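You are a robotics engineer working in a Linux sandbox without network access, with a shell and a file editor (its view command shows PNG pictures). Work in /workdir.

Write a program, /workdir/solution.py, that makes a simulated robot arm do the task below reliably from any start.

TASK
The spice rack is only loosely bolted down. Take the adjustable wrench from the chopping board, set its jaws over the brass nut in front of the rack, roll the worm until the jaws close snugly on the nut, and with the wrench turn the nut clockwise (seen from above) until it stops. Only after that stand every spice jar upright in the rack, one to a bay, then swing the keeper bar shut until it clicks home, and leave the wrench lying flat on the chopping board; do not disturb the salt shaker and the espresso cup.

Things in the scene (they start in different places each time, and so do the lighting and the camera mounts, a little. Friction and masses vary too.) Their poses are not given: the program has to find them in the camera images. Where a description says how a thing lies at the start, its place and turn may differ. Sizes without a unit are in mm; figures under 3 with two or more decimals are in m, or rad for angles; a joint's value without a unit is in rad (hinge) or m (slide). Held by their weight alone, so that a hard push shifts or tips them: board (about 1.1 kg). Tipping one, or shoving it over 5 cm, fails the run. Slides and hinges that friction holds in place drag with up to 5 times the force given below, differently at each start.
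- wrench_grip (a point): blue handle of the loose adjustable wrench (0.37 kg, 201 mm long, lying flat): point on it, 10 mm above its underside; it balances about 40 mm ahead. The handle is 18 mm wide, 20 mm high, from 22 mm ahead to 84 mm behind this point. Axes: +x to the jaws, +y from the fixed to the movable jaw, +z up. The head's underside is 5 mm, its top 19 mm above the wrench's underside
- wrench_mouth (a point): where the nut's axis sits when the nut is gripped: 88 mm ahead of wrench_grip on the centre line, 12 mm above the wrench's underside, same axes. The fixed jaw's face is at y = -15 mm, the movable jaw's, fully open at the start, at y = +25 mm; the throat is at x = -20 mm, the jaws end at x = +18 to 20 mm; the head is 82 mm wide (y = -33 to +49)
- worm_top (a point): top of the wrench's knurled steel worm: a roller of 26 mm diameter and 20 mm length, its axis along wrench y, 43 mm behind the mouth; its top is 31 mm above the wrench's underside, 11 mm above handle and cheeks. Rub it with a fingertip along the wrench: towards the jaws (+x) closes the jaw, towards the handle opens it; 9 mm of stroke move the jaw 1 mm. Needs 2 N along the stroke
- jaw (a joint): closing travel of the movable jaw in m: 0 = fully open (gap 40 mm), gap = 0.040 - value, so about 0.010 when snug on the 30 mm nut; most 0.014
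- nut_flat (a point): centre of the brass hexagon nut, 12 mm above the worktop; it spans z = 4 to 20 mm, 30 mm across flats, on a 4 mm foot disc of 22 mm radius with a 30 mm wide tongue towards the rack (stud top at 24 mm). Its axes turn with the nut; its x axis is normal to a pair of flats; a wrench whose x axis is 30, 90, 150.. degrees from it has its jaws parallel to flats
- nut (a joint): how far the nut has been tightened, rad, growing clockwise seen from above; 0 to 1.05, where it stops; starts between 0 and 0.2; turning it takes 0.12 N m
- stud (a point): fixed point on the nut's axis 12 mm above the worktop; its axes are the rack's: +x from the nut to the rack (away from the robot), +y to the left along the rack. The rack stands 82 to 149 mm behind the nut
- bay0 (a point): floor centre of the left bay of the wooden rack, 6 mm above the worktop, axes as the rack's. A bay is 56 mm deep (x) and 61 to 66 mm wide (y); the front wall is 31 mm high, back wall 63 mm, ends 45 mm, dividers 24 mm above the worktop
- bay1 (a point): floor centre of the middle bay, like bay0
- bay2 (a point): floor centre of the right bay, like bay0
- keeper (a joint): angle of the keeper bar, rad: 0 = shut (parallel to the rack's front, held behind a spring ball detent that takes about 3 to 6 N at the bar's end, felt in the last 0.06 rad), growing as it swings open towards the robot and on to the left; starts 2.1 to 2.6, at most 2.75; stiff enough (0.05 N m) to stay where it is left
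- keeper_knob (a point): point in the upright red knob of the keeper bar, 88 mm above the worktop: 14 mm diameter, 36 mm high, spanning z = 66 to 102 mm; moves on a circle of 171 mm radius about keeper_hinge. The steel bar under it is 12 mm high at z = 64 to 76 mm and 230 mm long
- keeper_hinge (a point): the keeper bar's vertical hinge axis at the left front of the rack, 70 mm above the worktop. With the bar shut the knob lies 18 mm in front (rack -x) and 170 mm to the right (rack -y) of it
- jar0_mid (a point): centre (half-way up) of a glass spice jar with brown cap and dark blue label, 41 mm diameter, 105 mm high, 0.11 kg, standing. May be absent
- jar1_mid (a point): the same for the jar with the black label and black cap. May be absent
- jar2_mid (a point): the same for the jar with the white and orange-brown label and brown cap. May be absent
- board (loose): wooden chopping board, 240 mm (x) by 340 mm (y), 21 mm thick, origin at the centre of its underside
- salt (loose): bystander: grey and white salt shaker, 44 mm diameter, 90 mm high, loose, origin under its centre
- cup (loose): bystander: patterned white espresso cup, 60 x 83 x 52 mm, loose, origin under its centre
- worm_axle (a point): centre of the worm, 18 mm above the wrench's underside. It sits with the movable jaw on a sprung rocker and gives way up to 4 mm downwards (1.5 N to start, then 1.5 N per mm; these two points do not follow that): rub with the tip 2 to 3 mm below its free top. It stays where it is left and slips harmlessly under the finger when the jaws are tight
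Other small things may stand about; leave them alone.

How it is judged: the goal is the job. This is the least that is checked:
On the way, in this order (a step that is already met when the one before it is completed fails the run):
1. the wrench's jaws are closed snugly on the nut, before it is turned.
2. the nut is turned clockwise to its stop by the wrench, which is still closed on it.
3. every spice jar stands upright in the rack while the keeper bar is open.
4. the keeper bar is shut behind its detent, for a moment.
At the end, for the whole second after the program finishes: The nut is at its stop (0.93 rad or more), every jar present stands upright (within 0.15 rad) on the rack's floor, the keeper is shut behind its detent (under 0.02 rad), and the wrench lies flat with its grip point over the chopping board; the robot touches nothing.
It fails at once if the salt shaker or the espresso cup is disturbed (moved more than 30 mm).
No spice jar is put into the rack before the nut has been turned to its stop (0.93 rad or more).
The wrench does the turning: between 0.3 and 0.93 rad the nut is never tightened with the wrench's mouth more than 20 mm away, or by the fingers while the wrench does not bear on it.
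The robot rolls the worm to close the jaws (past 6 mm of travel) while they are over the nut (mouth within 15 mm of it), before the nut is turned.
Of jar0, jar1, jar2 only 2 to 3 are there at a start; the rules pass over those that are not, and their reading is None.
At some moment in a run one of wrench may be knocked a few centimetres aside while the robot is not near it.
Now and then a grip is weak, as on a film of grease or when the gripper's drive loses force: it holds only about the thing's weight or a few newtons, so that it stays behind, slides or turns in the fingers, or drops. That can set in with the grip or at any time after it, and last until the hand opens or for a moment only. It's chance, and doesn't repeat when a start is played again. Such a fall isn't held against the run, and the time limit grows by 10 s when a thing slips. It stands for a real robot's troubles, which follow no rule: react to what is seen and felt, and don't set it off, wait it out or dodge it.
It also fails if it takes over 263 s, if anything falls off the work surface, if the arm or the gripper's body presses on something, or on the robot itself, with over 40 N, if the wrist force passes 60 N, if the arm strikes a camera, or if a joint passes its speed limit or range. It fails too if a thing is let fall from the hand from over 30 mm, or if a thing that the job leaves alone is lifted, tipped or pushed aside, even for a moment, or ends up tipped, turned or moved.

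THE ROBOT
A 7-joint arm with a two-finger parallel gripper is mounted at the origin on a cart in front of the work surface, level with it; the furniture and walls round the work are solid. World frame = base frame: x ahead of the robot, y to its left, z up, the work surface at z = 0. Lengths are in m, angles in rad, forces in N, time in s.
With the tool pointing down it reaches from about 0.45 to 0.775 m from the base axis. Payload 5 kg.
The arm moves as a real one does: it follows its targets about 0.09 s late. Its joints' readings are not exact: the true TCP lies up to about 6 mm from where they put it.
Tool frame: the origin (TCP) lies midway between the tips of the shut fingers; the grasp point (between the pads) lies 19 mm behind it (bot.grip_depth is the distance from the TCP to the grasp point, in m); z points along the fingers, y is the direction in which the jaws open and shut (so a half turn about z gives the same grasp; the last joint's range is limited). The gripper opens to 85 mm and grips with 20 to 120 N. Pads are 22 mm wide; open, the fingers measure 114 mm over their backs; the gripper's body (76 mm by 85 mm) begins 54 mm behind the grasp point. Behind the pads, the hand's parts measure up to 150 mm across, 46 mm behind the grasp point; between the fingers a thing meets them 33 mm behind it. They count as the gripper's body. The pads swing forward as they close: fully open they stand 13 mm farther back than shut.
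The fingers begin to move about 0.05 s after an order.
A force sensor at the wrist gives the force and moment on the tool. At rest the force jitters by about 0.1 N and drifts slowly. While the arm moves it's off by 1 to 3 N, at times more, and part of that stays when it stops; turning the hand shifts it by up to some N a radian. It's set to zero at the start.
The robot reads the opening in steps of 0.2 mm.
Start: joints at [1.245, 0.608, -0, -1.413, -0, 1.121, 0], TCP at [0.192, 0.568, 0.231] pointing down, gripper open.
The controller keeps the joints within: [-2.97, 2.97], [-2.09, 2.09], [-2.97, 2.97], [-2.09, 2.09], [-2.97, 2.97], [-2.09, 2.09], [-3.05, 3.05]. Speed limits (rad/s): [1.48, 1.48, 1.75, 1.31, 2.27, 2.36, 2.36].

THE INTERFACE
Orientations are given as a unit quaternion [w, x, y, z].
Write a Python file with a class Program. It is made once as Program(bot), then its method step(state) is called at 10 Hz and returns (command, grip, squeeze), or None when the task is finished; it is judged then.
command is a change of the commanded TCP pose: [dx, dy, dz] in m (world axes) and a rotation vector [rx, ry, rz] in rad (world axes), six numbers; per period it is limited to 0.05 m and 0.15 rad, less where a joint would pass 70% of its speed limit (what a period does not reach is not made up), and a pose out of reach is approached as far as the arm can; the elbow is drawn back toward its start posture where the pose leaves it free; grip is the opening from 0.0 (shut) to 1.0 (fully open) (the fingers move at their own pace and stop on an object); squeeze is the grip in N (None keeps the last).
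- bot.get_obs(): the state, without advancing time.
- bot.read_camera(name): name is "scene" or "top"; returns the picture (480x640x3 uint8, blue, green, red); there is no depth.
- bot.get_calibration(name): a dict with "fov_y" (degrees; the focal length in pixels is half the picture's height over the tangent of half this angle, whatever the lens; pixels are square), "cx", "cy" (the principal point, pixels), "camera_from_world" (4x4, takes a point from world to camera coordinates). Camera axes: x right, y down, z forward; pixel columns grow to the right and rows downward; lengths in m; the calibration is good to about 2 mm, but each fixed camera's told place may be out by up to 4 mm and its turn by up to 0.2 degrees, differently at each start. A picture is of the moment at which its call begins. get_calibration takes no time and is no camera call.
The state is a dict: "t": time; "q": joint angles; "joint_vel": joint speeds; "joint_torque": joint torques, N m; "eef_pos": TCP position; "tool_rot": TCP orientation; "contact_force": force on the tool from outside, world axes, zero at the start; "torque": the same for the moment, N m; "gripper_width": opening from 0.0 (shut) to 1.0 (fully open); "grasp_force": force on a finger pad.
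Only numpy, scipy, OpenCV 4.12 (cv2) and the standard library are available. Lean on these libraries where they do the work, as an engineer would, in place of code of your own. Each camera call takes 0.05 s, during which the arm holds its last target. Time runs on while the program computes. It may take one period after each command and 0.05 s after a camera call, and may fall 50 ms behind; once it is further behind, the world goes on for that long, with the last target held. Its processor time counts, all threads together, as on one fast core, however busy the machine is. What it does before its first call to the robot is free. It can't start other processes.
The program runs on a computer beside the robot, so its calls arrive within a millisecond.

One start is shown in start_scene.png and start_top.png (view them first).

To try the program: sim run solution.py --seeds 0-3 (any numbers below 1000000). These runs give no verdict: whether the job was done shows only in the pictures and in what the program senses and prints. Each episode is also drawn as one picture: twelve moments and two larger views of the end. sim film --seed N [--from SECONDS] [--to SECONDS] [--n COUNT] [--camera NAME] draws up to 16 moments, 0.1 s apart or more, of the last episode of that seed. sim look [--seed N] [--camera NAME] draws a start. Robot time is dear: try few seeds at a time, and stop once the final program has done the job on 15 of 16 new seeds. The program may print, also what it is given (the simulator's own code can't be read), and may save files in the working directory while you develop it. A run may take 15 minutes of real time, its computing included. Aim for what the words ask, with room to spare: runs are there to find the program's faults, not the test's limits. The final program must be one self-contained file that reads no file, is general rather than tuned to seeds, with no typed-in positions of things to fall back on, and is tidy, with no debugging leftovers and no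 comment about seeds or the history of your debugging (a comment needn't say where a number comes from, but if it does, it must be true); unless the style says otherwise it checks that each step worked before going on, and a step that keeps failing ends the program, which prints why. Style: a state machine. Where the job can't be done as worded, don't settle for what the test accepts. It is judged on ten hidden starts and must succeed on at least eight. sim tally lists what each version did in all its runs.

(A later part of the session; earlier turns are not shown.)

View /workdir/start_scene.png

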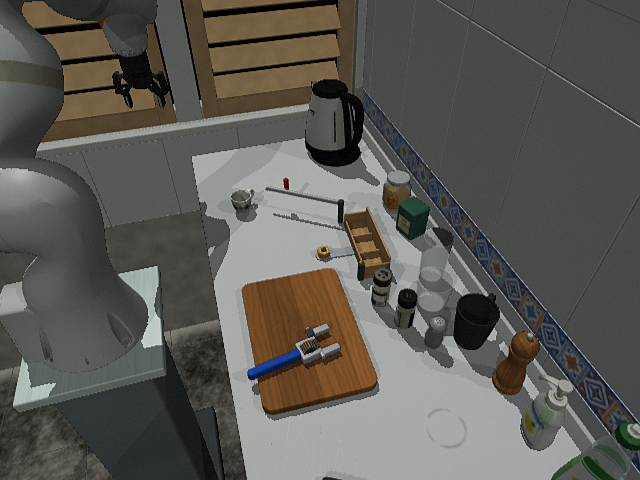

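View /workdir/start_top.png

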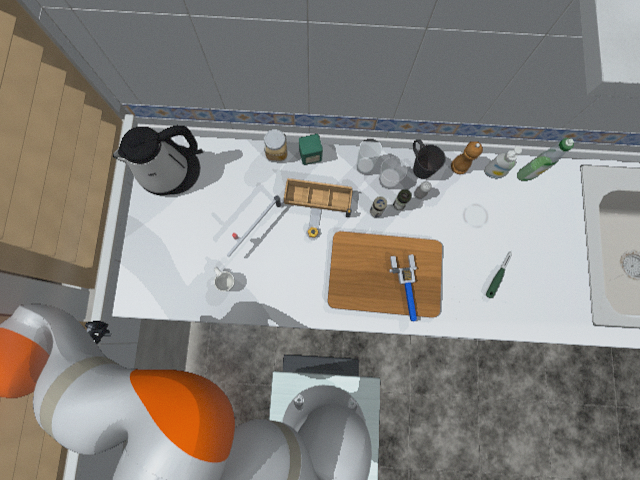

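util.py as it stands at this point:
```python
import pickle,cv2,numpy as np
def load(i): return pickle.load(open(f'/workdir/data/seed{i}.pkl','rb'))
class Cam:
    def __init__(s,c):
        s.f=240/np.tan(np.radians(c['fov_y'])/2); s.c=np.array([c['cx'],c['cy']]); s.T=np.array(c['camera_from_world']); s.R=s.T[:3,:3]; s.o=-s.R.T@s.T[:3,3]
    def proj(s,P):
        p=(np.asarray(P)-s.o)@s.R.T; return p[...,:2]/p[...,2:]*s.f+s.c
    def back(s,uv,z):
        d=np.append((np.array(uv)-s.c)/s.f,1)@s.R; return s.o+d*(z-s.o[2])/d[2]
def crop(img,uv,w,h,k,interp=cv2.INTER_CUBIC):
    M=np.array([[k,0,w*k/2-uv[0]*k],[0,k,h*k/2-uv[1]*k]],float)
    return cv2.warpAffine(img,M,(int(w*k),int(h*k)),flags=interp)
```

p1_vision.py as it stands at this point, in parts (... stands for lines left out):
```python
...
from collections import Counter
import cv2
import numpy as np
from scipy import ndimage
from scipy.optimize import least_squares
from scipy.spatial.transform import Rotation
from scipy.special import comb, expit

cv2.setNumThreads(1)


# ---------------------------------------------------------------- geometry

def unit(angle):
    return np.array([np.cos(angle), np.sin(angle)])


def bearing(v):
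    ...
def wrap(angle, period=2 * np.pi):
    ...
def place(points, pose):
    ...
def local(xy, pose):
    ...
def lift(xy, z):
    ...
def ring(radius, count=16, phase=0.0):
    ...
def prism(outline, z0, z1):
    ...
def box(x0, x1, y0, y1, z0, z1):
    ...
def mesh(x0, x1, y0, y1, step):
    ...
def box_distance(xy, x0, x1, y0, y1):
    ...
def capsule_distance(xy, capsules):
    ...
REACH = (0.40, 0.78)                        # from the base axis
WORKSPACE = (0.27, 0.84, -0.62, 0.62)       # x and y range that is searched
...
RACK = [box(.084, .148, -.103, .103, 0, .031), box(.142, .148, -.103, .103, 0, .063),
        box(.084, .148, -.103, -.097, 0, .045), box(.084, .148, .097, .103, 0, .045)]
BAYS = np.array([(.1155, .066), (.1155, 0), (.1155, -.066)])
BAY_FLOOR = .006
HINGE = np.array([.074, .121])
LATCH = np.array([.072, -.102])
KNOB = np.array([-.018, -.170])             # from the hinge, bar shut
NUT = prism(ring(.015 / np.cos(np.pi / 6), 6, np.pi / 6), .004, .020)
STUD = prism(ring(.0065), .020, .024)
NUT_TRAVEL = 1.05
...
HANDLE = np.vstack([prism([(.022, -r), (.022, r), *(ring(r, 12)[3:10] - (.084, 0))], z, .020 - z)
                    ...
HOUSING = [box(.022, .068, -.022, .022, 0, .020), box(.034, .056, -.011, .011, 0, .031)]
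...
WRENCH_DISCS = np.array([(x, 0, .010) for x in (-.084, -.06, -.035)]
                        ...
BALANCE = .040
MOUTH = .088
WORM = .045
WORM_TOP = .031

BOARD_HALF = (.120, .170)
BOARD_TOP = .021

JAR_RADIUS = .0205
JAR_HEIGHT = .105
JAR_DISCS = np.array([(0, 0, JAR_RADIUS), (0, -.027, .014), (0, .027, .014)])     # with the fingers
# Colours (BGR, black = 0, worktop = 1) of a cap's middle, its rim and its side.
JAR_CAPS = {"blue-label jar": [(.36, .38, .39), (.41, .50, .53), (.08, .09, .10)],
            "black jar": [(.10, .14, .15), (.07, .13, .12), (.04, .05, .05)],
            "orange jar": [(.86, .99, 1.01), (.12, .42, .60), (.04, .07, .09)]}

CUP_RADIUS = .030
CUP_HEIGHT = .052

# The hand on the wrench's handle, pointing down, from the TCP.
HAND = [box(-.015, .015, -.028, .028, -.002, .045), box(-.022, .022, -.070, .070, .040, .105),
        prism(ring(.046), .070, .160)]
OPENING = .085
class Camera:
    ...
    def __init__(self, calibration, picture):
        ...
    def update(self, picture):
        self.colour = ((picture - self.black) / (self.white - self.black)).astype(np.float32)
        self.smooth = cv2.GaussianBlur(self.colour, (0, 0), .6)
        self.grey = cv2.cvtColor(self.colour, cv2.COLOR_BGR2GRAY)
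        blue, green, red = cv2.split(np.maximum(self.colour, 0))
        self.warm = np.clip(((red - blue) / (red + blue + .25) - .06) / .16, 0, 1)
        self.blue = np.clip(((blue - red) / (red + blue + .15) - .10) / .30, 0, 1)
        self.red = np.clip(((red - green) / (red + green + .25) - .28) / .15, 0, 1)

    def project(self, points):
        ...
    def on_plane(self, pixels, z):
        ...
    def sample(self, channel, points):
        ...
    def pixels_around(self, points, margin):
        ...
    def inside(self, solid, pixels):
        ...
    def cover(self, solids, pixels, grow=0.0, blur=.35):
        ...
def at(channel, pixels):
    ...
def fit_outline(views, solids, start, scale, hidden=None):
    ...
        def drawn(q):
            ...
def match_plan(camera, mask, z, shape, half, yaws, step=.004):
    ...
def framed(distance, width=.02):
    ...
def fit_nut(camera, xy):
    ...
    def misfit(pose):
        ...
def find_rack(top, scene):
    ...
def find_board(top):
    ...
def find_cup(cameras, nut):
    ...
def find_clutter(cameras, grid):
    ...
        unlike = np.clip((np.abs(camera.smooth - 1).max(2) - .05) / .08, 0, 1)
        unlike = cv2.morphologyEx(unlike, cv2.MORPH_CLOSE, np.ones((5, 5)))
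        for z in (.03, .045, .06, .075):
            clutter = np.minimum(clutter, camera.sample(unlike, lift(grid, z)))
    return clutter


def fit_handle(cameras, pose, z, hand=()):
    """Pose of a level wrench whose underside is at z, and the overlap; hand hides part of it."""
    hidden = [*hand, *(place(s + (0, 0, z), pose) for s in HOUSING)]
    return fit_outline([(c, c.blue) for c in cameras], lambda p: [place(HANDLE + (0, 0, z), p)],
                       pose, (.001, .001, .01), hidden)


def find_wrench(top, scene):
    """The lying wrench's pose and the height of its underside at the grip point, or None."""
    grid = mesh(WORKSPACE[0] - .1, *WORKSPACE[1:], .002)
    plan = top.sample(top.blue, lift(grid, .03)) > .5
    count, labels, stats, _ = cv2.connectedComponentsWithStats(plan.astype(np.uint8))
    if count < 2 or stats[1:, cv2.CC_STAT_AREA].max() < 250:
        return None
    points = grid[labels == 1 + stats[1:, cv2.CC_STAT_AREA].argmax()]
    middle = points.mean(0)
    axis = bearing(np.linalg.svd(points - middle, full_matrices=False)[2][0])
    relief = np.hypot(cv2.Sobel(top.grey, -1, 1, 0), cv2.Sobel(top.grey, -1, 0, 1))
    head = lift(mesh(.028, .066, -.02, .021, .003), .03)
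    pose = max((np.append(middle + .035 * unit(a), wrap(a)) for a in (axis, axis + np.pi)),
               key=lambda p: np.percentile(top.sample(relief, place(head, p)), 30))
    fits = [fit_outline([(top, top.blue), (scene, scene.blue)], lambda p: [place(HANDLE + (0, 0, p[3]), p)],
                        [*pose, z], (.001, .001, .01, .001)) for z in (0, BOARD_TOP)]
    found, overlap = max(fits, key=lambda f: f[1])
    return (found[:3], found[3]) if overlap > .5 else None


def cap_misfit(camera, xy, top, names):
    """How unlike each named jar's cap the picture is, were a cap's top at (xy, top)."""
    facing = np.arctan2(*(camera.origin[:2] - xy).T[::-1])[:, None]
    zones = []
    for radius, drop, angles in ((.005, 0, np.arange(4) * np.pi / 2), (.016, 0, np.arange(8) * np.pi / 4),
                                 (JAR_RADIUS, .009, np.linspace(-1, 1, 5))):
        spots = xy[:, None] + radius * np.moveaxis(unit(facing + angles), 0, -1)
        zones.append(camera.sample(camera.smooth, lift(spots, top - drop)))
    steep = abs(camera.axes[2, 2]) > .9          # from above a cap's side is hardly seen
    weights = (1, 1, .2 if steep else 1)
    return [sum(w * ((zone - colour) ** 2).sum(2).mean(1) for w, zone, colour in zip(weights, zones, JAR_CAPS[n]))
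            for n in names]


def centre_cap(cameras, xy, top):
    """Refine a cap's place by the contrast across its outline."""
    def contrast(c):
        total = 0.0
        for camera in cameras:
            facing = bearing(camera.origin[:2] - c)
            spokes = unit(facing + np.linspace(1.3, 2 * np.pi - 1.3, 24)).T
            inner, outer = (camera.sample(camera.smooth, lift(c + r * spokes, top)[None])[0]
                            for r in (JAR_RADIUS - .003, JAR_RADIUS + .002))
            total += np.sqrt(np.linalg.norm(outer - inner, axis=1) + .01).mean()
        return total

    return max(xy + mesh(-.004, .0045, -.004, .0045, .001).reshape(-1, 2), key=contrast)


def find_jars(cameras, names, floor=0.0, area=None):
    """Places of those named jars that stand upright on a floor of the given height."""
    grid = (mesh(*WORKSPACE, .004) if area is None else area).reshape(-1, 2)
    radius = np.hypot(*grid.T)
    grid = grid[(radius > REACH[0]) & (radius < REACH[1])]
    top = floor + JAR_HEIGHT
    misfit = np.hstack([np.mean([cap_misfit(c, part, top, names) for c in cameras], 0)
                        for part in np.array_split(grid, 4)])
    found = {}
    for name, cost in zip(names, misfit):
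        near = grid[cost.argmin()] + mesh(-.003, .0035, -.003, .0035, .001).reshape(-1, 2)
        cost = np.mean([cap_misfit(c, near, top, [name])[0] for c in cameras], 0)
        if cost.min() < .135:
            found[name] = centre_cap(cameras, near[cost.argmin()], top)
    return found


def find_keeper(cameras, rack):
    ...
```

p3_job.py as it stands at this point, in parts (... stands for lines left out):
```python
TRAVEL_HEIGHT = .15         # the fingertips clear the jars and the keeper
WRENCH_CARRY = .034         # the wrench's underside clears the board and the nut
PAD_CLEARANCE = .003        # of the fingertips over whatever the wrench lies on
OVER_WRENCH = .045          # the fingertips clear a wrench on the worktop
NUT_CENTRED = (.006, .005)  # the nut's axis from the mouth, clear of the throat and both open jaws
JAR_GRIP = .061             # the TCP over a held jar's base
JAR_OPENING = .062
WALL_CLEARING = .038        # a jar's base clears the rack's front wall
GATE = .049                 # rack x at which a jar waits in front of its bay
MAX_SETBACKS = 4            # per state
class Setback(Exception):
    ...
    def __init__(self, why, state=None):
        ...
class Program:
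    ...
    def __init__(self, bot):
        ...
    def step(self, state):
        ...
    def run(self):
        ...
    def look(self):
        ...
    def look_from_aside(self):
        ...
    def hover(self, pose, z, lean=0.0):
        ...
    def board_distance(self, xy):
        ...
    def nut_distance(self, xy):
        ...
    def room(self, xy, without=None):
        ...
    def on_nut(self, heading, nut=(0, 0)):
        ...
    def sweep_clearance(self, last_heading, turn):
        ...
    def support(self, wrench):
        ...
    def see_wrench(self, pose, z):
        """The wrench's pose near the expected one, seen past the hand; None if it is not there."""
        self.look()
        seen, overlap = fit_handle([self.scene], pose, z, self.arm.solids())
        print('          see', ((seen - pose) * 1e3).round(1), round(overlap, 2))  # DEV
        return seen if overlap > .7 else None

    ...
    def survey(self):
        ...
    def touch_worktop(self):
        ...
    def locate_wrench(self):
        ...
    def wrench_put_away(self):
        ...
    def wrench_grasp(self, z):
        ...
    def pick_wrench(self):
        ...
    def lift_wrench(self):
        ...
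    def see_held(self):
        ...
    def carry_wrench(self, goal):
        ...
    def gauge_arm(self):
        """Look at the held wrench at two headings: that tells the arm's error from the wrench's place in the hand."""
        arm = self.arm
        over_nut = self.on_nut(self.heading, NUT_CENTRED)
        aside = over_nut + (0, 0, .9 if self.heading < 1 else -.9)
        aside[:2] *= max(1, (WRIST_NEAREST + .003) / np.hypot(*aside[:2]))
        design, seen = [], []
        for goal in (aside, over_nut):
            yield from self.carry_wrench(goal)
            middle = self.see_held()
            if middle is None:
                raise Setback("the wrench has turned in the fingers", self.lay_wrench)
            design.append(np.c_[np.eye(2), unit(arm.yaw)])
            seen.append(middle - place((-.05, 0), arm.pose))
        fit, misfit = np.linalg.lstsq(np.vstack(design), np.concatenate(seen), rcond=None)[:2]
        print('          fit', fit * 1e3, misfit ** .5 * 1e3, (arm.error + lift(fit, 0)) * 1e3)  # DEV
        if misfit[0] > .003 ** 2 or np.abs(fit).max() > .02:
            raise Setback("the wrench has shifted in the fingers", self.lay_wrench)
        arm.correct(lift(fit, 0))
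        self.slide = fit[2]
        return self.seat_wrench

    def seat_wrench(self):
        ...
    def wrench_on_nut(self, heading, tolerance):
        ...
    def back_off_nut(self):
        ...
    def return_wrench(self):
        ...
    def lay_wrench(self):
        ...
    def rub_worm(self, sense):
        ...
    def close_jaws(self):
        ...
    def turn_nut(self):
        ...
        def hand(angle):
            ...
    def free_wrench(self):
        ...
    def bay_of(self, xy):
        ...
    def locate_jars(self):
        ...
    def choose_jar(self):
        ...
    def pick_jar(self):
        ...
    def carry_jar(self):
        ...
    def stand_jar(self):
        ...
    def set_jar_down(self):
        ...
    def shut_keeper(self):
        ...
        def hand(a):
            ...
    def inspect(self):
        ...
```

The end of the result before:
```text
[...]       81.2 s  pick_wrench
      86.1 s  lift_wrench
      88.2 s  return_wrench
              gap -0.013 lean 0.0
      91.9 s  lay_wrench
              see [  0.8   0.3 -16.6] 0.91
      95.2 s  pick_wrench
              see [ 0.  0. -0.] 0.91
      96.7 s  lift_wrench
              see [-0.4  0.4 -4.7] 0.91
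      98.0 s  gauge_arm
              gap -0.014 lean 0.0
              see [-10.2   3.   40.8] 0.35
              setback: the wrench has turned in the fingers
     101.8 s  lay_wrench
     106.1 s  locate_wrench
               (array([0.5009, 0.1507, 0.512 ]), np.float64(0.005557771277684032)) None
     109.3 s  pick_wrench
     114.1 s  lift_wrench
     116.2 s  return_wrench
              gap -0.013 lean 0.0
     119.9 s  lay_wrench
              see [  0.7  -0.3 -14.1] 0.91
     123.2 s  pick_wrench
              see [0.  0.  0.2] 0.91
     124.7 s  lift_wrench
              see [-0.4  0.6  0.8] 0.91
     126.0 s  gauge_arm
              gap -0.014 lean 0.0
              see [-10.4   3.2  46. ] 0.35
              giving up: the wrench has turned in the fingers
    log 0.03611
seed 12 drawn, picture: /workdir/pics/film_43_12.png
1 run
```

```bash
cd /workdir; cat > t12.py <<'E'
from util import crop
from p1_vision import *
import pickle
log,pics=pickle.load(open('logs/0.03611.pkl','rb'))
S=Camera(pics[1][3],pics[1][2]); print([(round(p[0],1),p[1]) for p in pics[:8]])
p=pics[4]; S.update(p[2]); c=S.project([.48,.15,.04])
cv2.imwrite('a.png',np.hstack([crop(p[2],c,130,130,6),cv2.cvtColor((crop(S.blue,c,130,130,6).clip(0,1)*255).astype(np.uint8),8)]))
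u,v=S.project([.45,.125,.045]).astype(int); print(p[2][v-6:v+8,u], S.colour[v-6:v+8,u].round(2),S.white,S.black)
E
python3 t12.py
```

View /workdir/a.png

```text
[(0.1, 'top'), (0.1, 'scene'), (10.5, 'scene'), (13.1, 'scene'), (17.6, 'scene'), (25.1, 'top'), (25.1, 'scene'), (39.1, 'scene')]
[[118 121 120]
 [119 123 123]
 [119 125 125]
 [103 100  93]
 [105  76  68]
 [101  71  63]
 [106  75  65]
 [104  71  62]
 [100  69  60]
 [ 86  65  59]
 [ 72  55  50]
 [ 73  57  53]
 [ 64  45  40]
 [ 80  66  58]] [[0.6  0.61 0.61]
 [0.61 0.62 0.62]
 [0.61 0.63 0.63]
 [0.53 0.5  0.47]
 [0.54 0.38 0.34]
 [0.52 0.35 0.31]
 [0.54 0.37 0.32]
 [0.53 0.35 0.31]
 [0.51 0.34 0.3 ]
 [0.44 0.32 0.29]
 [0.36 0.27 0.24]
 [0.37 0.28 0.26]
 [0.32 0.21 0.19]
 [0.4  0.32 0.29]] [193. 197. 195.] [3.30276003 3.37121102 3.33698553]
```

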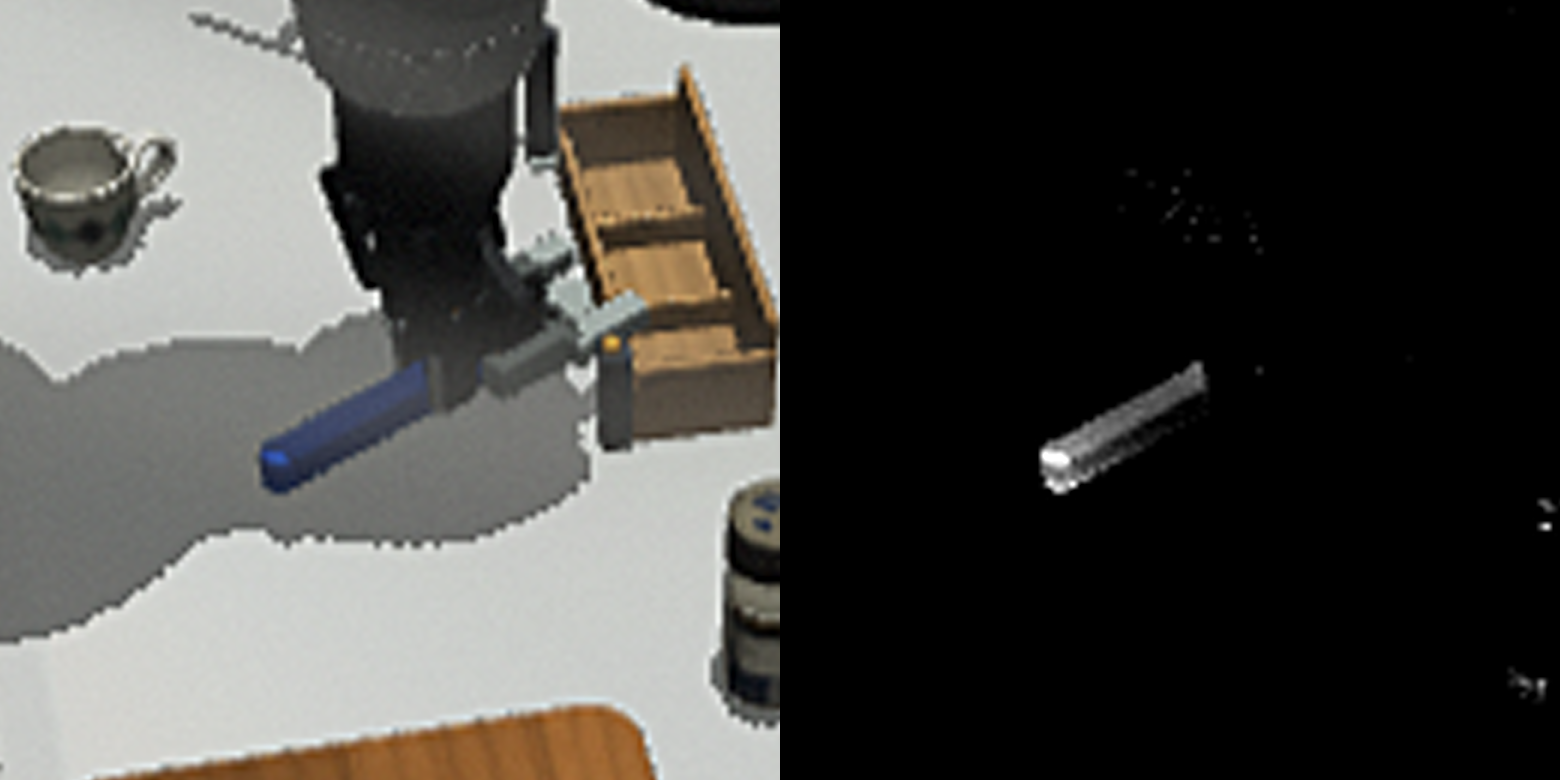

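```bash
cd /workdir; python3 - <<'E'
s=open('p1_vision.py').read()
s=s.replace('''        self.blue = np.clip(((blue - red) / (red + blue + .15) - .10) / .30, 0, 1)
''','''        self.blueness = (blue - red) / (red + blue + .25)
''')
s=s.replace('''def fit_handle(cameras, pose, z, hand=()):
    """Pose of a level wrench whose underside is at z, and the overlap; hand hides part of it."""
    hidden = [*hand, *(place(s + (0, 0, z), pose) for s in HOUSING)]
    return fit_outline([(c, c.blue) for c in cameras], lambda p: [place(HANDLE + (0, 0, z), p)],
                       pose, (.001, .001, .01), hidden)
''','''def handle_mask(camera, pose, z):
    """Mask of the handle's blue, scaled to how pale shade and haze make it around this pose."""
    near = at(camera.blueness, camera.pixels_around(place(HANDLE + (0, 0, z), pose), 5))
    near = near[near > .06]
    level = np.clip(np.percentile(near, 20), .09, .3) if len(near) else .3
    return np.clip((camera.blueness / level - .25) / .7, 0, 1)


def fit_handle(camera, pose, z, hand):
    """Pose of a level wrench whose underside is at z, and the overlap; hand hides part of it."""
    hidden = [*hand, *(place(s + (0, 0, z), pose) for s in HOUSING)]
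    return fit_outline([(camera, handle_mask(camera, pose, z))], lambda p: [place(HANDLE + (0, 0, z), p)],
                       pose, (.001, .001, .01), hidden)
''')
s=s.replace('top.sample(top.blue, lift(grid, .03)) > .5','top.sample(top.blueness, lift(grid, .03)) > .12')
s=s.replace('''    fits = [fit_outline([(top, top.blue), (scene, scene.blue)], lambda p: [place(HANDLE + (0, 0, p[3]), p)],
                        [*pose, z], (.001, .001, .01, .001)) for z in (0, BOARD_TOP)]
''','''    views = [(camera, handle_mask(camera, pose, BOARD_TOP / 2)) for camera in (top, scene)]
    fits = [fit_outline(views, lambda p: [place(HANDLE + (0, 0, p[3]), p)], [*pose, z], (.001, .001, .01, .001))
            for z in (0, BOARD_TOP)]
''')
a=s.index('def cap_misfit'); b=s.index('def centre_cap')
s=s[:a]+'''def cap_misfit(camera, xy, top, names):
    """How unlike each named jar's cap the picture is, were a cap's top at (xy, top)."""
    facing = np.arctan2(*(camera.origin[:2] - xy).T[::-1])[:, None]
    half_circle = np.linspace(-1, 1, 6)
    zones = []
    for radius, drop, angles in ((.005, 0, np.arange(6) * np.pi / 3), (.016, 0, np.arange(6) * np.pi / 3),
                                 (JAR_RADIUS, .009, half_circle), (JAR_RADIUS, .028, half_circle)):
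        spots = xy[:, None] + radius * np.moveaxis(unit(facing + angles), 0, -1)
        zones.append(camera.sample(camera.smooth, lift(spots, top - drop)))
    seen = np.stack(zones, 1).reshape(len(xy), -1)
    steep = abs(camera.axes[2, 2]) > .9          # from above a jar's side is hardly seen
    weight = np.repeat([1, 1, .2, .2] if steep else [1, 1, 1, .5], 18) / 6
    misfits = []
    for name in names:
        clear = np.repeat(JAR_CAPS[name], 6, axis=0).ravel()
        veil = 1 - clear                         # haze on the lens fades every colour towards white
        haze = np.clip((seen - clear) @ (weight * veil) / (weight @ veil ** 2), -.05, .35)
        misfits.append((seen - clear - haze[:, None] * veil) ** 2 @ weight)
    return misfits


'''+s[b:]
s=s.replace('''# Colours (BGR, black = 0, worktop = 1) of a cap's middle, its rim and its side.
JAR_CAPS = {"blue-label jar": [(.36, .38, .39), (.41, .50, .53), (.08, .09, .10)],
            "black jar": [(.10, .14, .15), (.07, .13, .12), (.04, .05, .05)],
            "orange jar": [(.86, .99, 1.01), (.12, .42, .60), (.04, .07, .09)]}''','''# Colours (BGR, black = 0, worktop = 1) of a cap's middle, its rim, its side and the jar below it.
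JAR_CAPS = {"blue-label jar": [(.36, .38, .39), (.41, .50, .53), (.08, .09, .10), (.42, .47, .49)],
            "black jar": [(.10, .14, .15), (.07, .13, .12), (.04, .05, .05), (.28, .37, .36)],
            "orange jar": [(.86, .99, 1.01), (.12, .42, .60), (.04, .07, .09), (.26, .39, .46)]}''')
s=s.replace("        if cost.min() < .135:\n","        DBG.append((name, near[cost.argmin()], cost.min()))  # DEV\n        if cost.min() < .135:\n")
s=s.replace("cv2.setNumThreads(1)\n","cv2.setNumThreads(1)\nDBG = []  # DEV\n")
open('p1_vision.py','w').write(s)
s=open('p3_job.py').read()
s=s.replace('fit_handle([self.scene], pose','fit_handle(self.scene, pose')
s=s.replace('''        aside = over_nut + (0, 0, .9 if self.heading < 1 else -.9)
        aside[:2] *= max(1, (WRIST_NEAREST + .003) / np.hypot(*aside[:2]))
''','''        offsets = mesh(-.08, .081, -.08, .081, .01).reshape(-1, 2)
        turned = over_nut + lift(offsets, .9 if self.heading < 1 else -.9)
        gap = (self.room(disc_centres(WRENCH_DISCS, turned)) - WRENCH_DISCS[:, 2]).min(1)
        merit = np.minimum(gap, .03) - .1 * np.hypot(*offsets.T) - (wrist_radius(turned, arm.lean) < WRIST_NEAREST)
        aside = turned[merit.argmax()]
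''')
open('p3_job.py','w').write(s)
E
cat > t13.py <<'E'
from util import load,crop
from p1_vision import *
import p1_vision as V,time,pickle,sys
np.set_printoptions(suppress=True,linewidth=200)
def haze(im,uv,a,sig=35):
    v,u=np.mgrid[:480,:640]; w=a*np.exp(-((u-uv[0])**2+(v-uv[1])**2)/(2*sig**2))[...,None]
    return (im*(1-w)+225*w).astype(np.uint8)
tr=[];fa=[];hz=[];nt=[];wr=[]
for s in range(40):
    d=load(s); T=Camera(d['top'][1],d['top'][0]); S=Camera(d['scene'][1],d['scene'][0]); o=T.origin.copy(); rack,ph=find_rack(T,S)
    V.DBG.clear(); t=time.time(); J=find_jars([T,S],list(JAR_CAPS)); t=time.time()-t; D=list(V.DBG)
    w=find_wrench(T,S); k0=find_keeper([T,S],rack)
    line=f'{s} {t:.2f} '+' '.join(f'{p.round(3)} {c:.3f}' for n,p,c in D)
    p=list(J.values())[s%2]; n=list(J)[s%2]
    for C,k in((T,'top'),(S,'scene')):
        C.update(haze(d[k][0],C.project(lift(p,.1)),.3)); V.DBG.clear(); J2=find_jars([T,S],[n]); line+=' hz %.3f %.0f'%(V.DBG[0][2],1e3*np.linalg.norm(J2[n]-p) if J2 else -1); C.update(d[k][0])
        C.update(haze(d[k][0],C.project(lift(rack,.0)),.3)); sv=T.origin.copy(); T.origin=o.copy(); r2=find_rack(T,S); nt.append([*(r2[0]-rack)*1e3,(r2[1]-ph)*1e3,*(T.origin-sv)[:2]*1e3]); T.origin=sv; C.update(d[k][0])
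        C.update(haze(d[k][0],C.project(lift(w[0],.03)),.3)); w2=find_wrench(T,S); wr.append((w2[0]-w[0])*1e3); b=find_board(T); C.update(d[k][0])
        kp=place(HINGE+place(KNOB,(0,0,-k0)),rack); C.update(haze(d[k][0],C.project(lift(kp,.09)),.3)); k1=find_keeper([T,S],rack); line+=' k %s'%(None if k1 is None else round(k1-k0,3)); C.update(d[k][0])
    print(line)
print(np.abs(nt).max(0).round(1),np.abs(wr).max(0).round(1))
log,pics=pickle.load(open('logs/0.03611.pkl','rb'))
S=Camera(pics[1][3],pics[1][2]); p=pics[4]; S.update(p[2]); c=[c for st,c in log if abs(st['t']-p[0])<1e-6][0]; pose=np.append(c[0][:2],c[1])
r=fit_handle(S,pose,c[0][2]-.003,[place(h+(0,0,c[0][2]),pose) for h in HAND]); print((r[0]-pose)*1e3,r[1])
E
OMP_NUM_THREADS=1 python3 t13.py
```

```text
0 0.15 [ 0.676 -0.203] 0.026 [0.267 0.614] 0.057 [ 0.646 -0.091] 0.029 hz 0.020 0 k 0.008 hz 0.021 0 k 0.003
1 0.15 [ 0.713 -0.087] 0.034 [ 0.639 -0.2  ] 0.027 [ 0.743 -0.1  ] 0.371 hz 0.020 1 k 0.005 hz 0.029 0 k 0.003
2 0.16 [ 0.759 -0.18 ] 0.106 [ 0.675 -0.209] 0.013 [ 0.706 -0.067] 0.041 hz 0.143 -1 k 0.006 hz 0.231 -1 k 0.002
3 0.15 [ 0.701 -0.099] 0.029 [0.273 0.536] 0.035 [ 0.666 -0.174] 0.030 hz 0.037 93 k 0.004 hz 0.121 764 k 0.003
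4 0.16 [ 0.698 -0.084] 0.042 [ 0.648 -0.288] 0.040 [ 0.651 -0.179] 0.029 hz 0.038 0 k 0.007 hz 0.032 0 k 0.008
5 0.16 [ 0.762 -0.16 ] 0.116 [ 0.686 -0.206] 0.022 [ 0.681 -0.119] 0.029 hz 0.017 0 k 0.003 hz 0.017 0 k 0.006
6 0.14 [ 0.67  -0.079] 0.041 [ 0.659 -0.193] 0.009 [0.593 0.217] 0.320 hz 0.044 0 k -0.001 hz 0.032 0 k 0.006
7 0.15 [ 0.752 -0.163] 0.037 [ 0.651 -0.086] 0.016 [ 0.663 -0.219] 0.018 hz 0.011 0 k 0.008 hz 0.014 0 k 0.002
8 0.15 [ 0.64  -0.107] 0.039 [ 0.666 -0.203] 0.012 [ 0.76  -0.164] 0.359 hz 0.030 0 k 0.005 hz 0.029 0 k 0.006
9 0.16 [ 0.66 -0.24] 0.046 [ 0.644 -0.036] 0.032 [ 0.614 -0.156] 0.029 hz 0.023 0 k 0.003 hz 0.023 0 k 0.006
10 0.16 [ 0.627 -0.203] 0.041 [ 0.617 -0.07 ] 0.019 [ 0.711 -0.1  ] 0.055 hz 0.032 0 k 0.001 hz 0.044 0 k 0.006
11 0.15 [ 0.664 -0.241] 0.040 [ 0.616 -0.364] 0.020 [ 0.705 -0.246] 0.263 hz 0.014 0 k 0.002 hz 0.035 0 k 0.006
12 0.16 [ 0.604 -0.032] 0.041 [ 0.617 -0.197] 0.014 [ 0.662 -0.251] 0.036 hz 0.028 0 k 0.007 hz 0.037 0 k 0.003
13 0.16 [ 0.642 -0.166] 0.034 [ 0.632 -0.089] 0.014 [ 0.628 -0.235] 0.023 hz 0.010 0 k 0.006 hz 0.016 0 k 0.002
14 0.15 [ 0.686 -0.131] 0.034 [0.267 0.589] 0.031 [ 0.687 -0.209] 0.044 hz 0.027 1 k 0.005 hz 0.028 0 k 0.002
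15 0.15 [ 0.757 -0.134] 0.169 [ 0.675 -0.141] 0.027 [ 0.631 -0.273] 0.052 hz 0.037 1 k 0.0 hz 0.043 0 k 0.006
16 0.16 [ 0.748 -0.152] 0.094 [ 0.674 -0.136] 0.022 [ 0.683 -0.225] 0.030 hz 0.161 -1 k 0.007 hz 0.165 -1 k -0.0
17 0.17 [ 0.672 -0.06 ] 0.037 [ 0.641 -0.269] 0.023 [ 0.756 -0.166] 0.343 hz 0.022 0 k -0.003 hz 0.019 1 k 0.008
18 0.16 [ 0.597 -0.308] 0.026 [ 0.63  -0.059] 0.017 [ 0.756 -0.165] 0.379 hz 0.019 1 k 0.004 hz 0.022 0 k 0.005
19 0.15 [ 0.651 -0.178] 0.047 [0.272 0.619] 0.064 [ 0.666 -0.246] 0.032 hz 0.075 120 k -0.007 hz 0.157 -1 k 0.009
20 0.15 [ 0.459 -0.241] 0.298 [ 0.669 -0.076] 0.069 [ 0.653 -0.194] 0.087 hz 0.059 0 k 0.0 hz 0.112 0 k 0.001
21 0.16 [ 0.635 -0.311] 0.060 [ 0.648 -0.085] 0.032 [ 0.673 -0.172] 0.028 hz 0.023 0 k -0.01 hz 0.024 0 k 0.015
22 0.16 [ 0.653 -0.282] 0.038 [ 0.667 -0.214] 0.011 [ 0.643 -0.073] 0.027 hz 0.028 0 k 0.005 hz 0.031 0 k 0.006
23 0.16 [ 0.643 -0.068] 0.026 [ 0.649 -0.269] 0.016 [ 0.677 -0.164] 0.025 hz 0.015 0 k 0.006 hz 0.014 0 k 0.006
24 0.16 [ 0.601 -0.388] 0.083 [ 0.626 -0.262] 0.026 [ 0.631 -0.028] 0.053 hz 0.077 0 k 0.004 hz 0.061 0 k 0.003
25 0.16 [ 0.666 -0.16 ] 0.032 [ 0.646 -0.266] 0.014 [ 0.658 -0.005] 0.055 hz 0.011 0 k 0.005 hz 0.012 0 k 0.001
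26 0.17 [ 0.633 -0.221] 0.030 [ 0.623 -0.123] 0.014 [ 0.689 -0.107] 0.020 hz 0.024 0 k 0.003 hz 0.022 0 k 0.007
27 0.16 [ 0.67  -0.176] 0.049 [ 0.663 -0.243] 0.024 [ 0.762 -0.161] 0.318 hz 0.016 1 k 0.005 hz 0.021 0 k -0.0
28 0.18 [ 0.722 -0.239] 0.096 [ 0.622 -0.225] 0.024 [ 0.682 -0.091] 0.035 hz 0.106 0 k 0.005 hz 0.130 97 k 0.001
29 0.17 [0.306 0.553] 0.084 [ 0.269 -0.31 ] 0.040 [ 0.641 -0.217] 0.043 hz 0.057 340 k 0.007 hz 0.057 340 k 0.003
30 0.17 [ 0.637 -0.27 ] 0.050 [ 0.751 -0.095] 0.065 [ 0.656 -0.194] 0.051 hz 0.036 0 k 0.006 hz 0.043 0 k 0.003
31 0.15 [ 0.676 -0.029] 0.050 [ 0.682 -0.204] 0.025 [ 0.531 -0.284] 0.296 hz 0.017 0 k 0.007 hz 0.022 0 k 0.005
32 0.15 [ 0.562 -0.378] 0.058 [ 0.651 -0.074] 0.019 [ 0.459 -0.053] 0.300 hz 0.050 0 k 0.007 hz 0.048 0 k 0.003
33 0.16 [ 0.76  -0.103] 0.092 [ 0.71  -0.077] 0.021 [ 0.671 -0.261] 0.037 hz 0.015 0 k 0.007 hz 0.046 0 k 0.001
34 0.15 [ 0.639 -0.179] 0.043 [ 0.704 -0.079] 0.024 [ 0.76  -0.168] 0.340 hz 0.029 0 k 0.001 hz 0.035 1 k 0.003
35 0.16 [ 0.662 -0.192] 0.043 [ 0.646 -0.29 ] 0.013 [ 0.664 -0.053] 0.039 hz 0.011 0 k -0.002 hz 0.012 0 k 0.005
36 0.16 [ 0.697 -0.114] 0.039 [0.267 0.319] 0.044 [ 0.669 -0.179] 0.017 hz 0.030 1 k 0.003 hz 0.030 0 k 0.004
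37 0.16 [ 0.62  -0.261] 0.039 [ 0.606 -0.159] 0.017 [ 0.647 -0.058] 0.036 hz 0.012 0 k 0.008 hz 0.013 0 k 0.001
38 0.16 [ 0.68  -0.083] 0.033 [ 0.628 -0.354] 0.023 [ 0.656 -0.18 ] 0.023 hz 0.025 0 k -0.0 hz 0.025 0 k 0.004
39 0.17 [ 0.632 -0.164] 0.037 [0.267 0.492] 0.038 [ 0.66  -0.232] 0.022 hz 0.034 51 k 0.007 hz 0.014 682 k 0.003
[170.  435.5  39.1  82.   13.4   2.5] [0.7 0.4 6.8]
[-1.66313989 -0.0867023  15.91008195] 0.8920943035807037
```

```bash
cd /workdir; cat > t14.py <<'E'
from util import load,crop
from p1_vision import *
import p1_vision as V,time,pickle,sys
np.set_printoptions(suppress=True,linewidth=200)
def haze(im,uv,a,sig=35):
    v,u=np.mgrid[:480,:640]; w=a*np.exp(-((u-uv[0])**2+(v-uv[1])**2)/(2*sig**2))[...,None]
    return (im*(1-w)+225*w).astype(np.uint8)
def edge(c,xy,top):
    f=bearing(c.origin[:2]-xy); sp=unit(f+np.linspace(1.3,2*np.pi-1.3,24)).T
    i,o=(c.sample(c.smooth,lift(xy+r*sp,top)[None])[0] for r in(.0165,.0245))
    return np.median(np.linalg.norm(o-i,axis=1))
for s in range(40):
    d=load(s); T=Camera(d['top'][1],d['top'][0]); S=Camera(d['scene'][1],d['scene'][0]); o=T.origin.copy(); rack,ph=find_rack(T,S)
    V.DBG.clear(); J=find_jars([T,S],list(JAR_CAPS))
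    line=f'{s} '+' '.join(f'{p.round(2)} {c:.3f} e {edge(T,p,.105):.2f} {edge(S,p,.105):.2f} |' for n,p,c in V.DBG)
    for C,k in((T,'top'),(S,'scene')):
        C.update(haze(d[k][0],C.project(lift(rack,.0)),.3)); sv=T.origin.copy(); T.origin=o.copy(); r2=find_rack(T,S); e=np.array([*(r2[0]-rack)*1e3,(r2[1]-ph)*1e3,*(T.origin-sv)[:2]*1e3]); T.origin=sv; C.update(d[k][0])
        if (abs(e)>[.7,.7,10,25,.7,.7]).any(): line+=f' {k} {e.round(1)}'
    print(line)
E
OMP_NUM_THREADS=1 python3 t14.py; python3 -c "
from util import *
o=[load(s)[k][0] for s in (20,24,12) for k in('top','scene')]
cv2.imwrite('a.png',np.vstack([np.hstack(o[0::2]),np.hstack(o[1::2])]))"
```

View /workdir/a.png

```text
0 [ 0.68 -0.2 ] 0.026 e 0.67 0.83 | [0.27 0.61] 0.057 e 0.09 0.06 | [ 0.65 -0.09] 0.029 e 0.86 0.87 |
1 [ 0.71 -0.09] 0.034 e 0.11 0.76 | [ 0.64 -0.2 ] 0.027 e 1.32 1.39 | [ 0.74 -0.1 ] 0.371 e 0.04 0.04 |
2 [ 0.76 -0.18] 0.106 e 0.04 0.08 | [ 0.68 -0.21] 0.013 e 0.59 1.06 | [ 0.71 -0.07] 0.041 e 0.88 1.10 |
3 [ 0.7 -0.1] 0.029 e 0.77 0.92 | [0.27 0.54] 0.035 e 0.01 0.01 | [ 0.67 -0.17] 0.030 e 0.95 0.57 |
4 [ 0.7  -0.08] 0.042 e 0.53 0.85 | [ 0.65 -0.29] 0.040 e 1.05 1.51 | [ 0.65 -0.18] 0.029 e 0.78 0.79 |
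5 [ 0.76 -0.16] 0.116 e 0.02 0.23 | [ 0.69 -0.21] 0.022 e 1.24 1.39 | [ 0.68 -0.12] 0.029 e 0.89 1.10 |
6 [ 0.67 -0.08] 0.041 e 0.66 0.90 | [ 0.66 -0.19] 0.009 e 1.15 1.50 | [0.59 0.22] 0.320 e 0.12 0.03 |
7 [ 0.75 -0.16] 0.037 e 0.12 0.11 | [ 0.65 -0.09] 0.016 e 1.30 1.07 | [ 0.66 -0.22] 0.018 e 0.93 1.04 |
8 [ 0.64 -0.11] 0.039 e 0.70 0.34 | [ 0.67 -0.2 ] 0.012 e 1.30 1.54 | [ 0.76 -0.16] 0.359 e 0.23 0.11 |
9 [ 0.66 -0.24] 0.046 e 0.64 0.13 | [ 0.64 -0.04] 0.032 e 1.27 1.21 | [ 0.61 -0.16] 0.029 e 0.86 1.07 |
10 [ 0.63 -0.2 ] 0.041 e 0.84 0.83 | [ 0.62 -0.07] 0.019 e 1.29 1.27 | [ 0.71 -0.1 ] 0.055 e 0.69 1.07 |
11 [ 0.66 -0.24] 0.040 e 0.22 0.12 | [ 0.62 -0.36] 0.020 e 1.28 1.32 | [ 0.71 -0.25] 0.263 e 0.09 0.16 |
12 [ 0.6  -0.03] 0.041 e 0.69 0.85 | [ 0.62 -0.2 ] 0.014 e 1.24 1.58 | [ 0.66 -0.25] 0.036 e 0.94 1.18 |
13 [ 0.64 -0.17] 0.034 e 0.81 0.87 | [ 0.63 -0.09] 0.014 e 1.33 0.67 | [ 0.63 -0.23] 0.023 e 1.05 0.82 |
14 [ 0.69 -0.13] 0.034 e 0.60 0.25 | [0.27 0.59] 0.031 e 0.01 0.02 | [ 0.69 -0.21] 0.044 e 0.99 0.91 |
15 [ 0.76 -0.13] 0.169 e 0.07 0.14 | [ 0.68 -0.14] 0.027 e 1.23 1.40 | [ 0.63 -0.27] 0.052 e 0.92 0.88 |
16 [ 0.75 -0.15] 0.094 e 0.11 0.06 | [ 0.67 -0.14] 0.022 e 1.16 1.41 | [ 0.68 -0.22] 0.030 e 0.87 0.52 |
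17 [ 0.67 -0.06] 0.037 e 0.83 0.44 | [ 0.64 -0.27] 0.023 e 1.28 1.47 | [ 0.76 -0.17] 0.343 e 0.01 0.08 |
18 [ 0.6  -0.31] 0.026 e 0.79 0.83 | [ 0.63 -0.06] 0.017 e 1.22 1.37 | [ 0.76 -0.16] 0.379 e 0.20 0.07 |
19 [ 0.65 -0.18] 0.047 e 0.73 0.81 | [0.27 0.62] 0.064 e 0.32 0.02 | [ 0.67 -0.25] 0.032 e 1.03 1.07 |
20 [ 0.46 -0.24] 0.298 e 0.02 0.05 | [ 0.67 -0.08] 0.069 e 1.17 0.92 | [ 0.65 -0.19] 0.087 e 0.95 0.86 |
21 [ 0.64 -0.31] 0.060 e 0.75 0.73 | [ 0.65 -0.08] 0.032 e 1.17 1.38 | [ 0.67 -0.17] 0.028 e 0.89 1.09 |
22 [ 0.65 -0.28] 0.038 e 0.62 0.66 | [ 0.67 -0.21] 0.011 e 1.27 1.42 | [ 0.64 -0.07] 0.027 e 0.89 0.39 |
23 [ 0.64 -0.07] 0.026 e 0.75 0.30 | [ 0.65 -0.27] 0.016 e 0.94 1.33 | [ 0.68 -0.16] 0.025 e 0.68 1.11 |
24 [ 0.6  -0.39] 0.083 e 0.60 0.80 | [ 0.63 -0.26] 0.026 e 1.28 1.53 | [ 0.63 -0.03] 0.053 e 0.90 1.03 | top [-170.  -435.5  -39.1   82.   -13.4   -2.5]
25 [ 0.67 -0.16] 0.032 e 0.12 0.61 | [ 0.65 -0.27] 0.014 e 0.64 0.54 | [ 0.66 -0.  ] 0.055 e 0.88 0.79 |
26 [ 0.63 -0.22] 0.030 e 0.76 0.26 | [ 0.62 -0.12] 0.014 e 1.20 0.38 | [ 0.69 -0.11] 0.020 e 0.95 0.71 |
27 [ 0.67 -0.18] 0.049 e 0.70 0.92 | [ 0.66 -0.24] 0.024 e 1.33 0.66 | [ 0.76 -0.16] 0.318 e 0.02 0.08 |
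28 [ 0.72 -0.24] 0.096 e 0.14 0.10 | [ 0.62 -0.22] 0.024 e 1.25 1.44 | [ 0.68 -0.09] 0.035 e 0.81 0.97 |
29 [0.31 0.55] 0.084 e 0.19 0.00 | [ 0.27 -0.31] 0.040 e 0.09 0.12 | [ 0.64 -0.22] 0.043 e 0.95 0.96 |
30 [ 0.64 -0.27] 0.050 e 0.82 0.66 | [ 0.75 -0.09] 0.065 e 0.02 0.48 | [ 0.66 -0.19] 0.051 e 1.01 1.09 |
31 [ 0.68 -0.03] 0.050 e 0.61 0.77 | [ 0.68 -0.2 ] 0.025 e 1.09 1.42 | [ 0.53 -0.28] 0.296 e 0.03 0.04 |
32 [ 0.56 -0.38] 0.058 e 0.63 0.79 | [ 0.65 -0.07] 0.019 e 1.31 1.54 | [ 0.46 -0.05] 0.300 e 0.20 0.01 |
33 [ 0.76 -0.1 ] 0.092 e 0.03 0.09 | [ 0.71 -0.08] 0.021 e 0.74 1.28 | [ 0.67 -0.26] 0.037 e 0.95 0.43 |
34 [ 0.64 -0.18] 0.043 e 0.77 0.66 | [ 0.7  -0.08] 0.024 e 1.16 1.51 | [ 0.76 -0.17] 0.340 e 0.02 0.06 |
35 [ 0.66 -0.19] 0.043 e 0.79 0.95 | [ 0.65 -0.29] 0.013 e 1.33 0.45 | [ 0.66 -0.05] 0.039 e 0.96 1.11 |
36 [ 0.7  -0.11] 0.039 e 0.26 0.89 | [0.27 0.32] 0.044 e 0.11 0.01 | [ 0.67 -0.18] 0.017 e 0.83 0.34 |
37 [ 0.62 -0.26] 0.039 e 0.75 0.95 | [ 0.61 -0.16] 0.017 e 1.30 1.34 | [ 0.65 -0.06] 0.036 e 0.97 1.09 |
38 [ 0.68 -0.08] 0.033 e 0.78 0.83 | [ 0.63 -0.35] 0.023 e 1.30 1.58 | [ 0.66 -0.18] 0.023 e 0.93 1.03 |
39 [ 0.63 -0.16] 0.037 e 0.71 0.59 | [0.27 0.49] 0.038 e 0.02 0.01 | [ 0.66 -0.23] 0.022 e 0.96 1.16 |
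```

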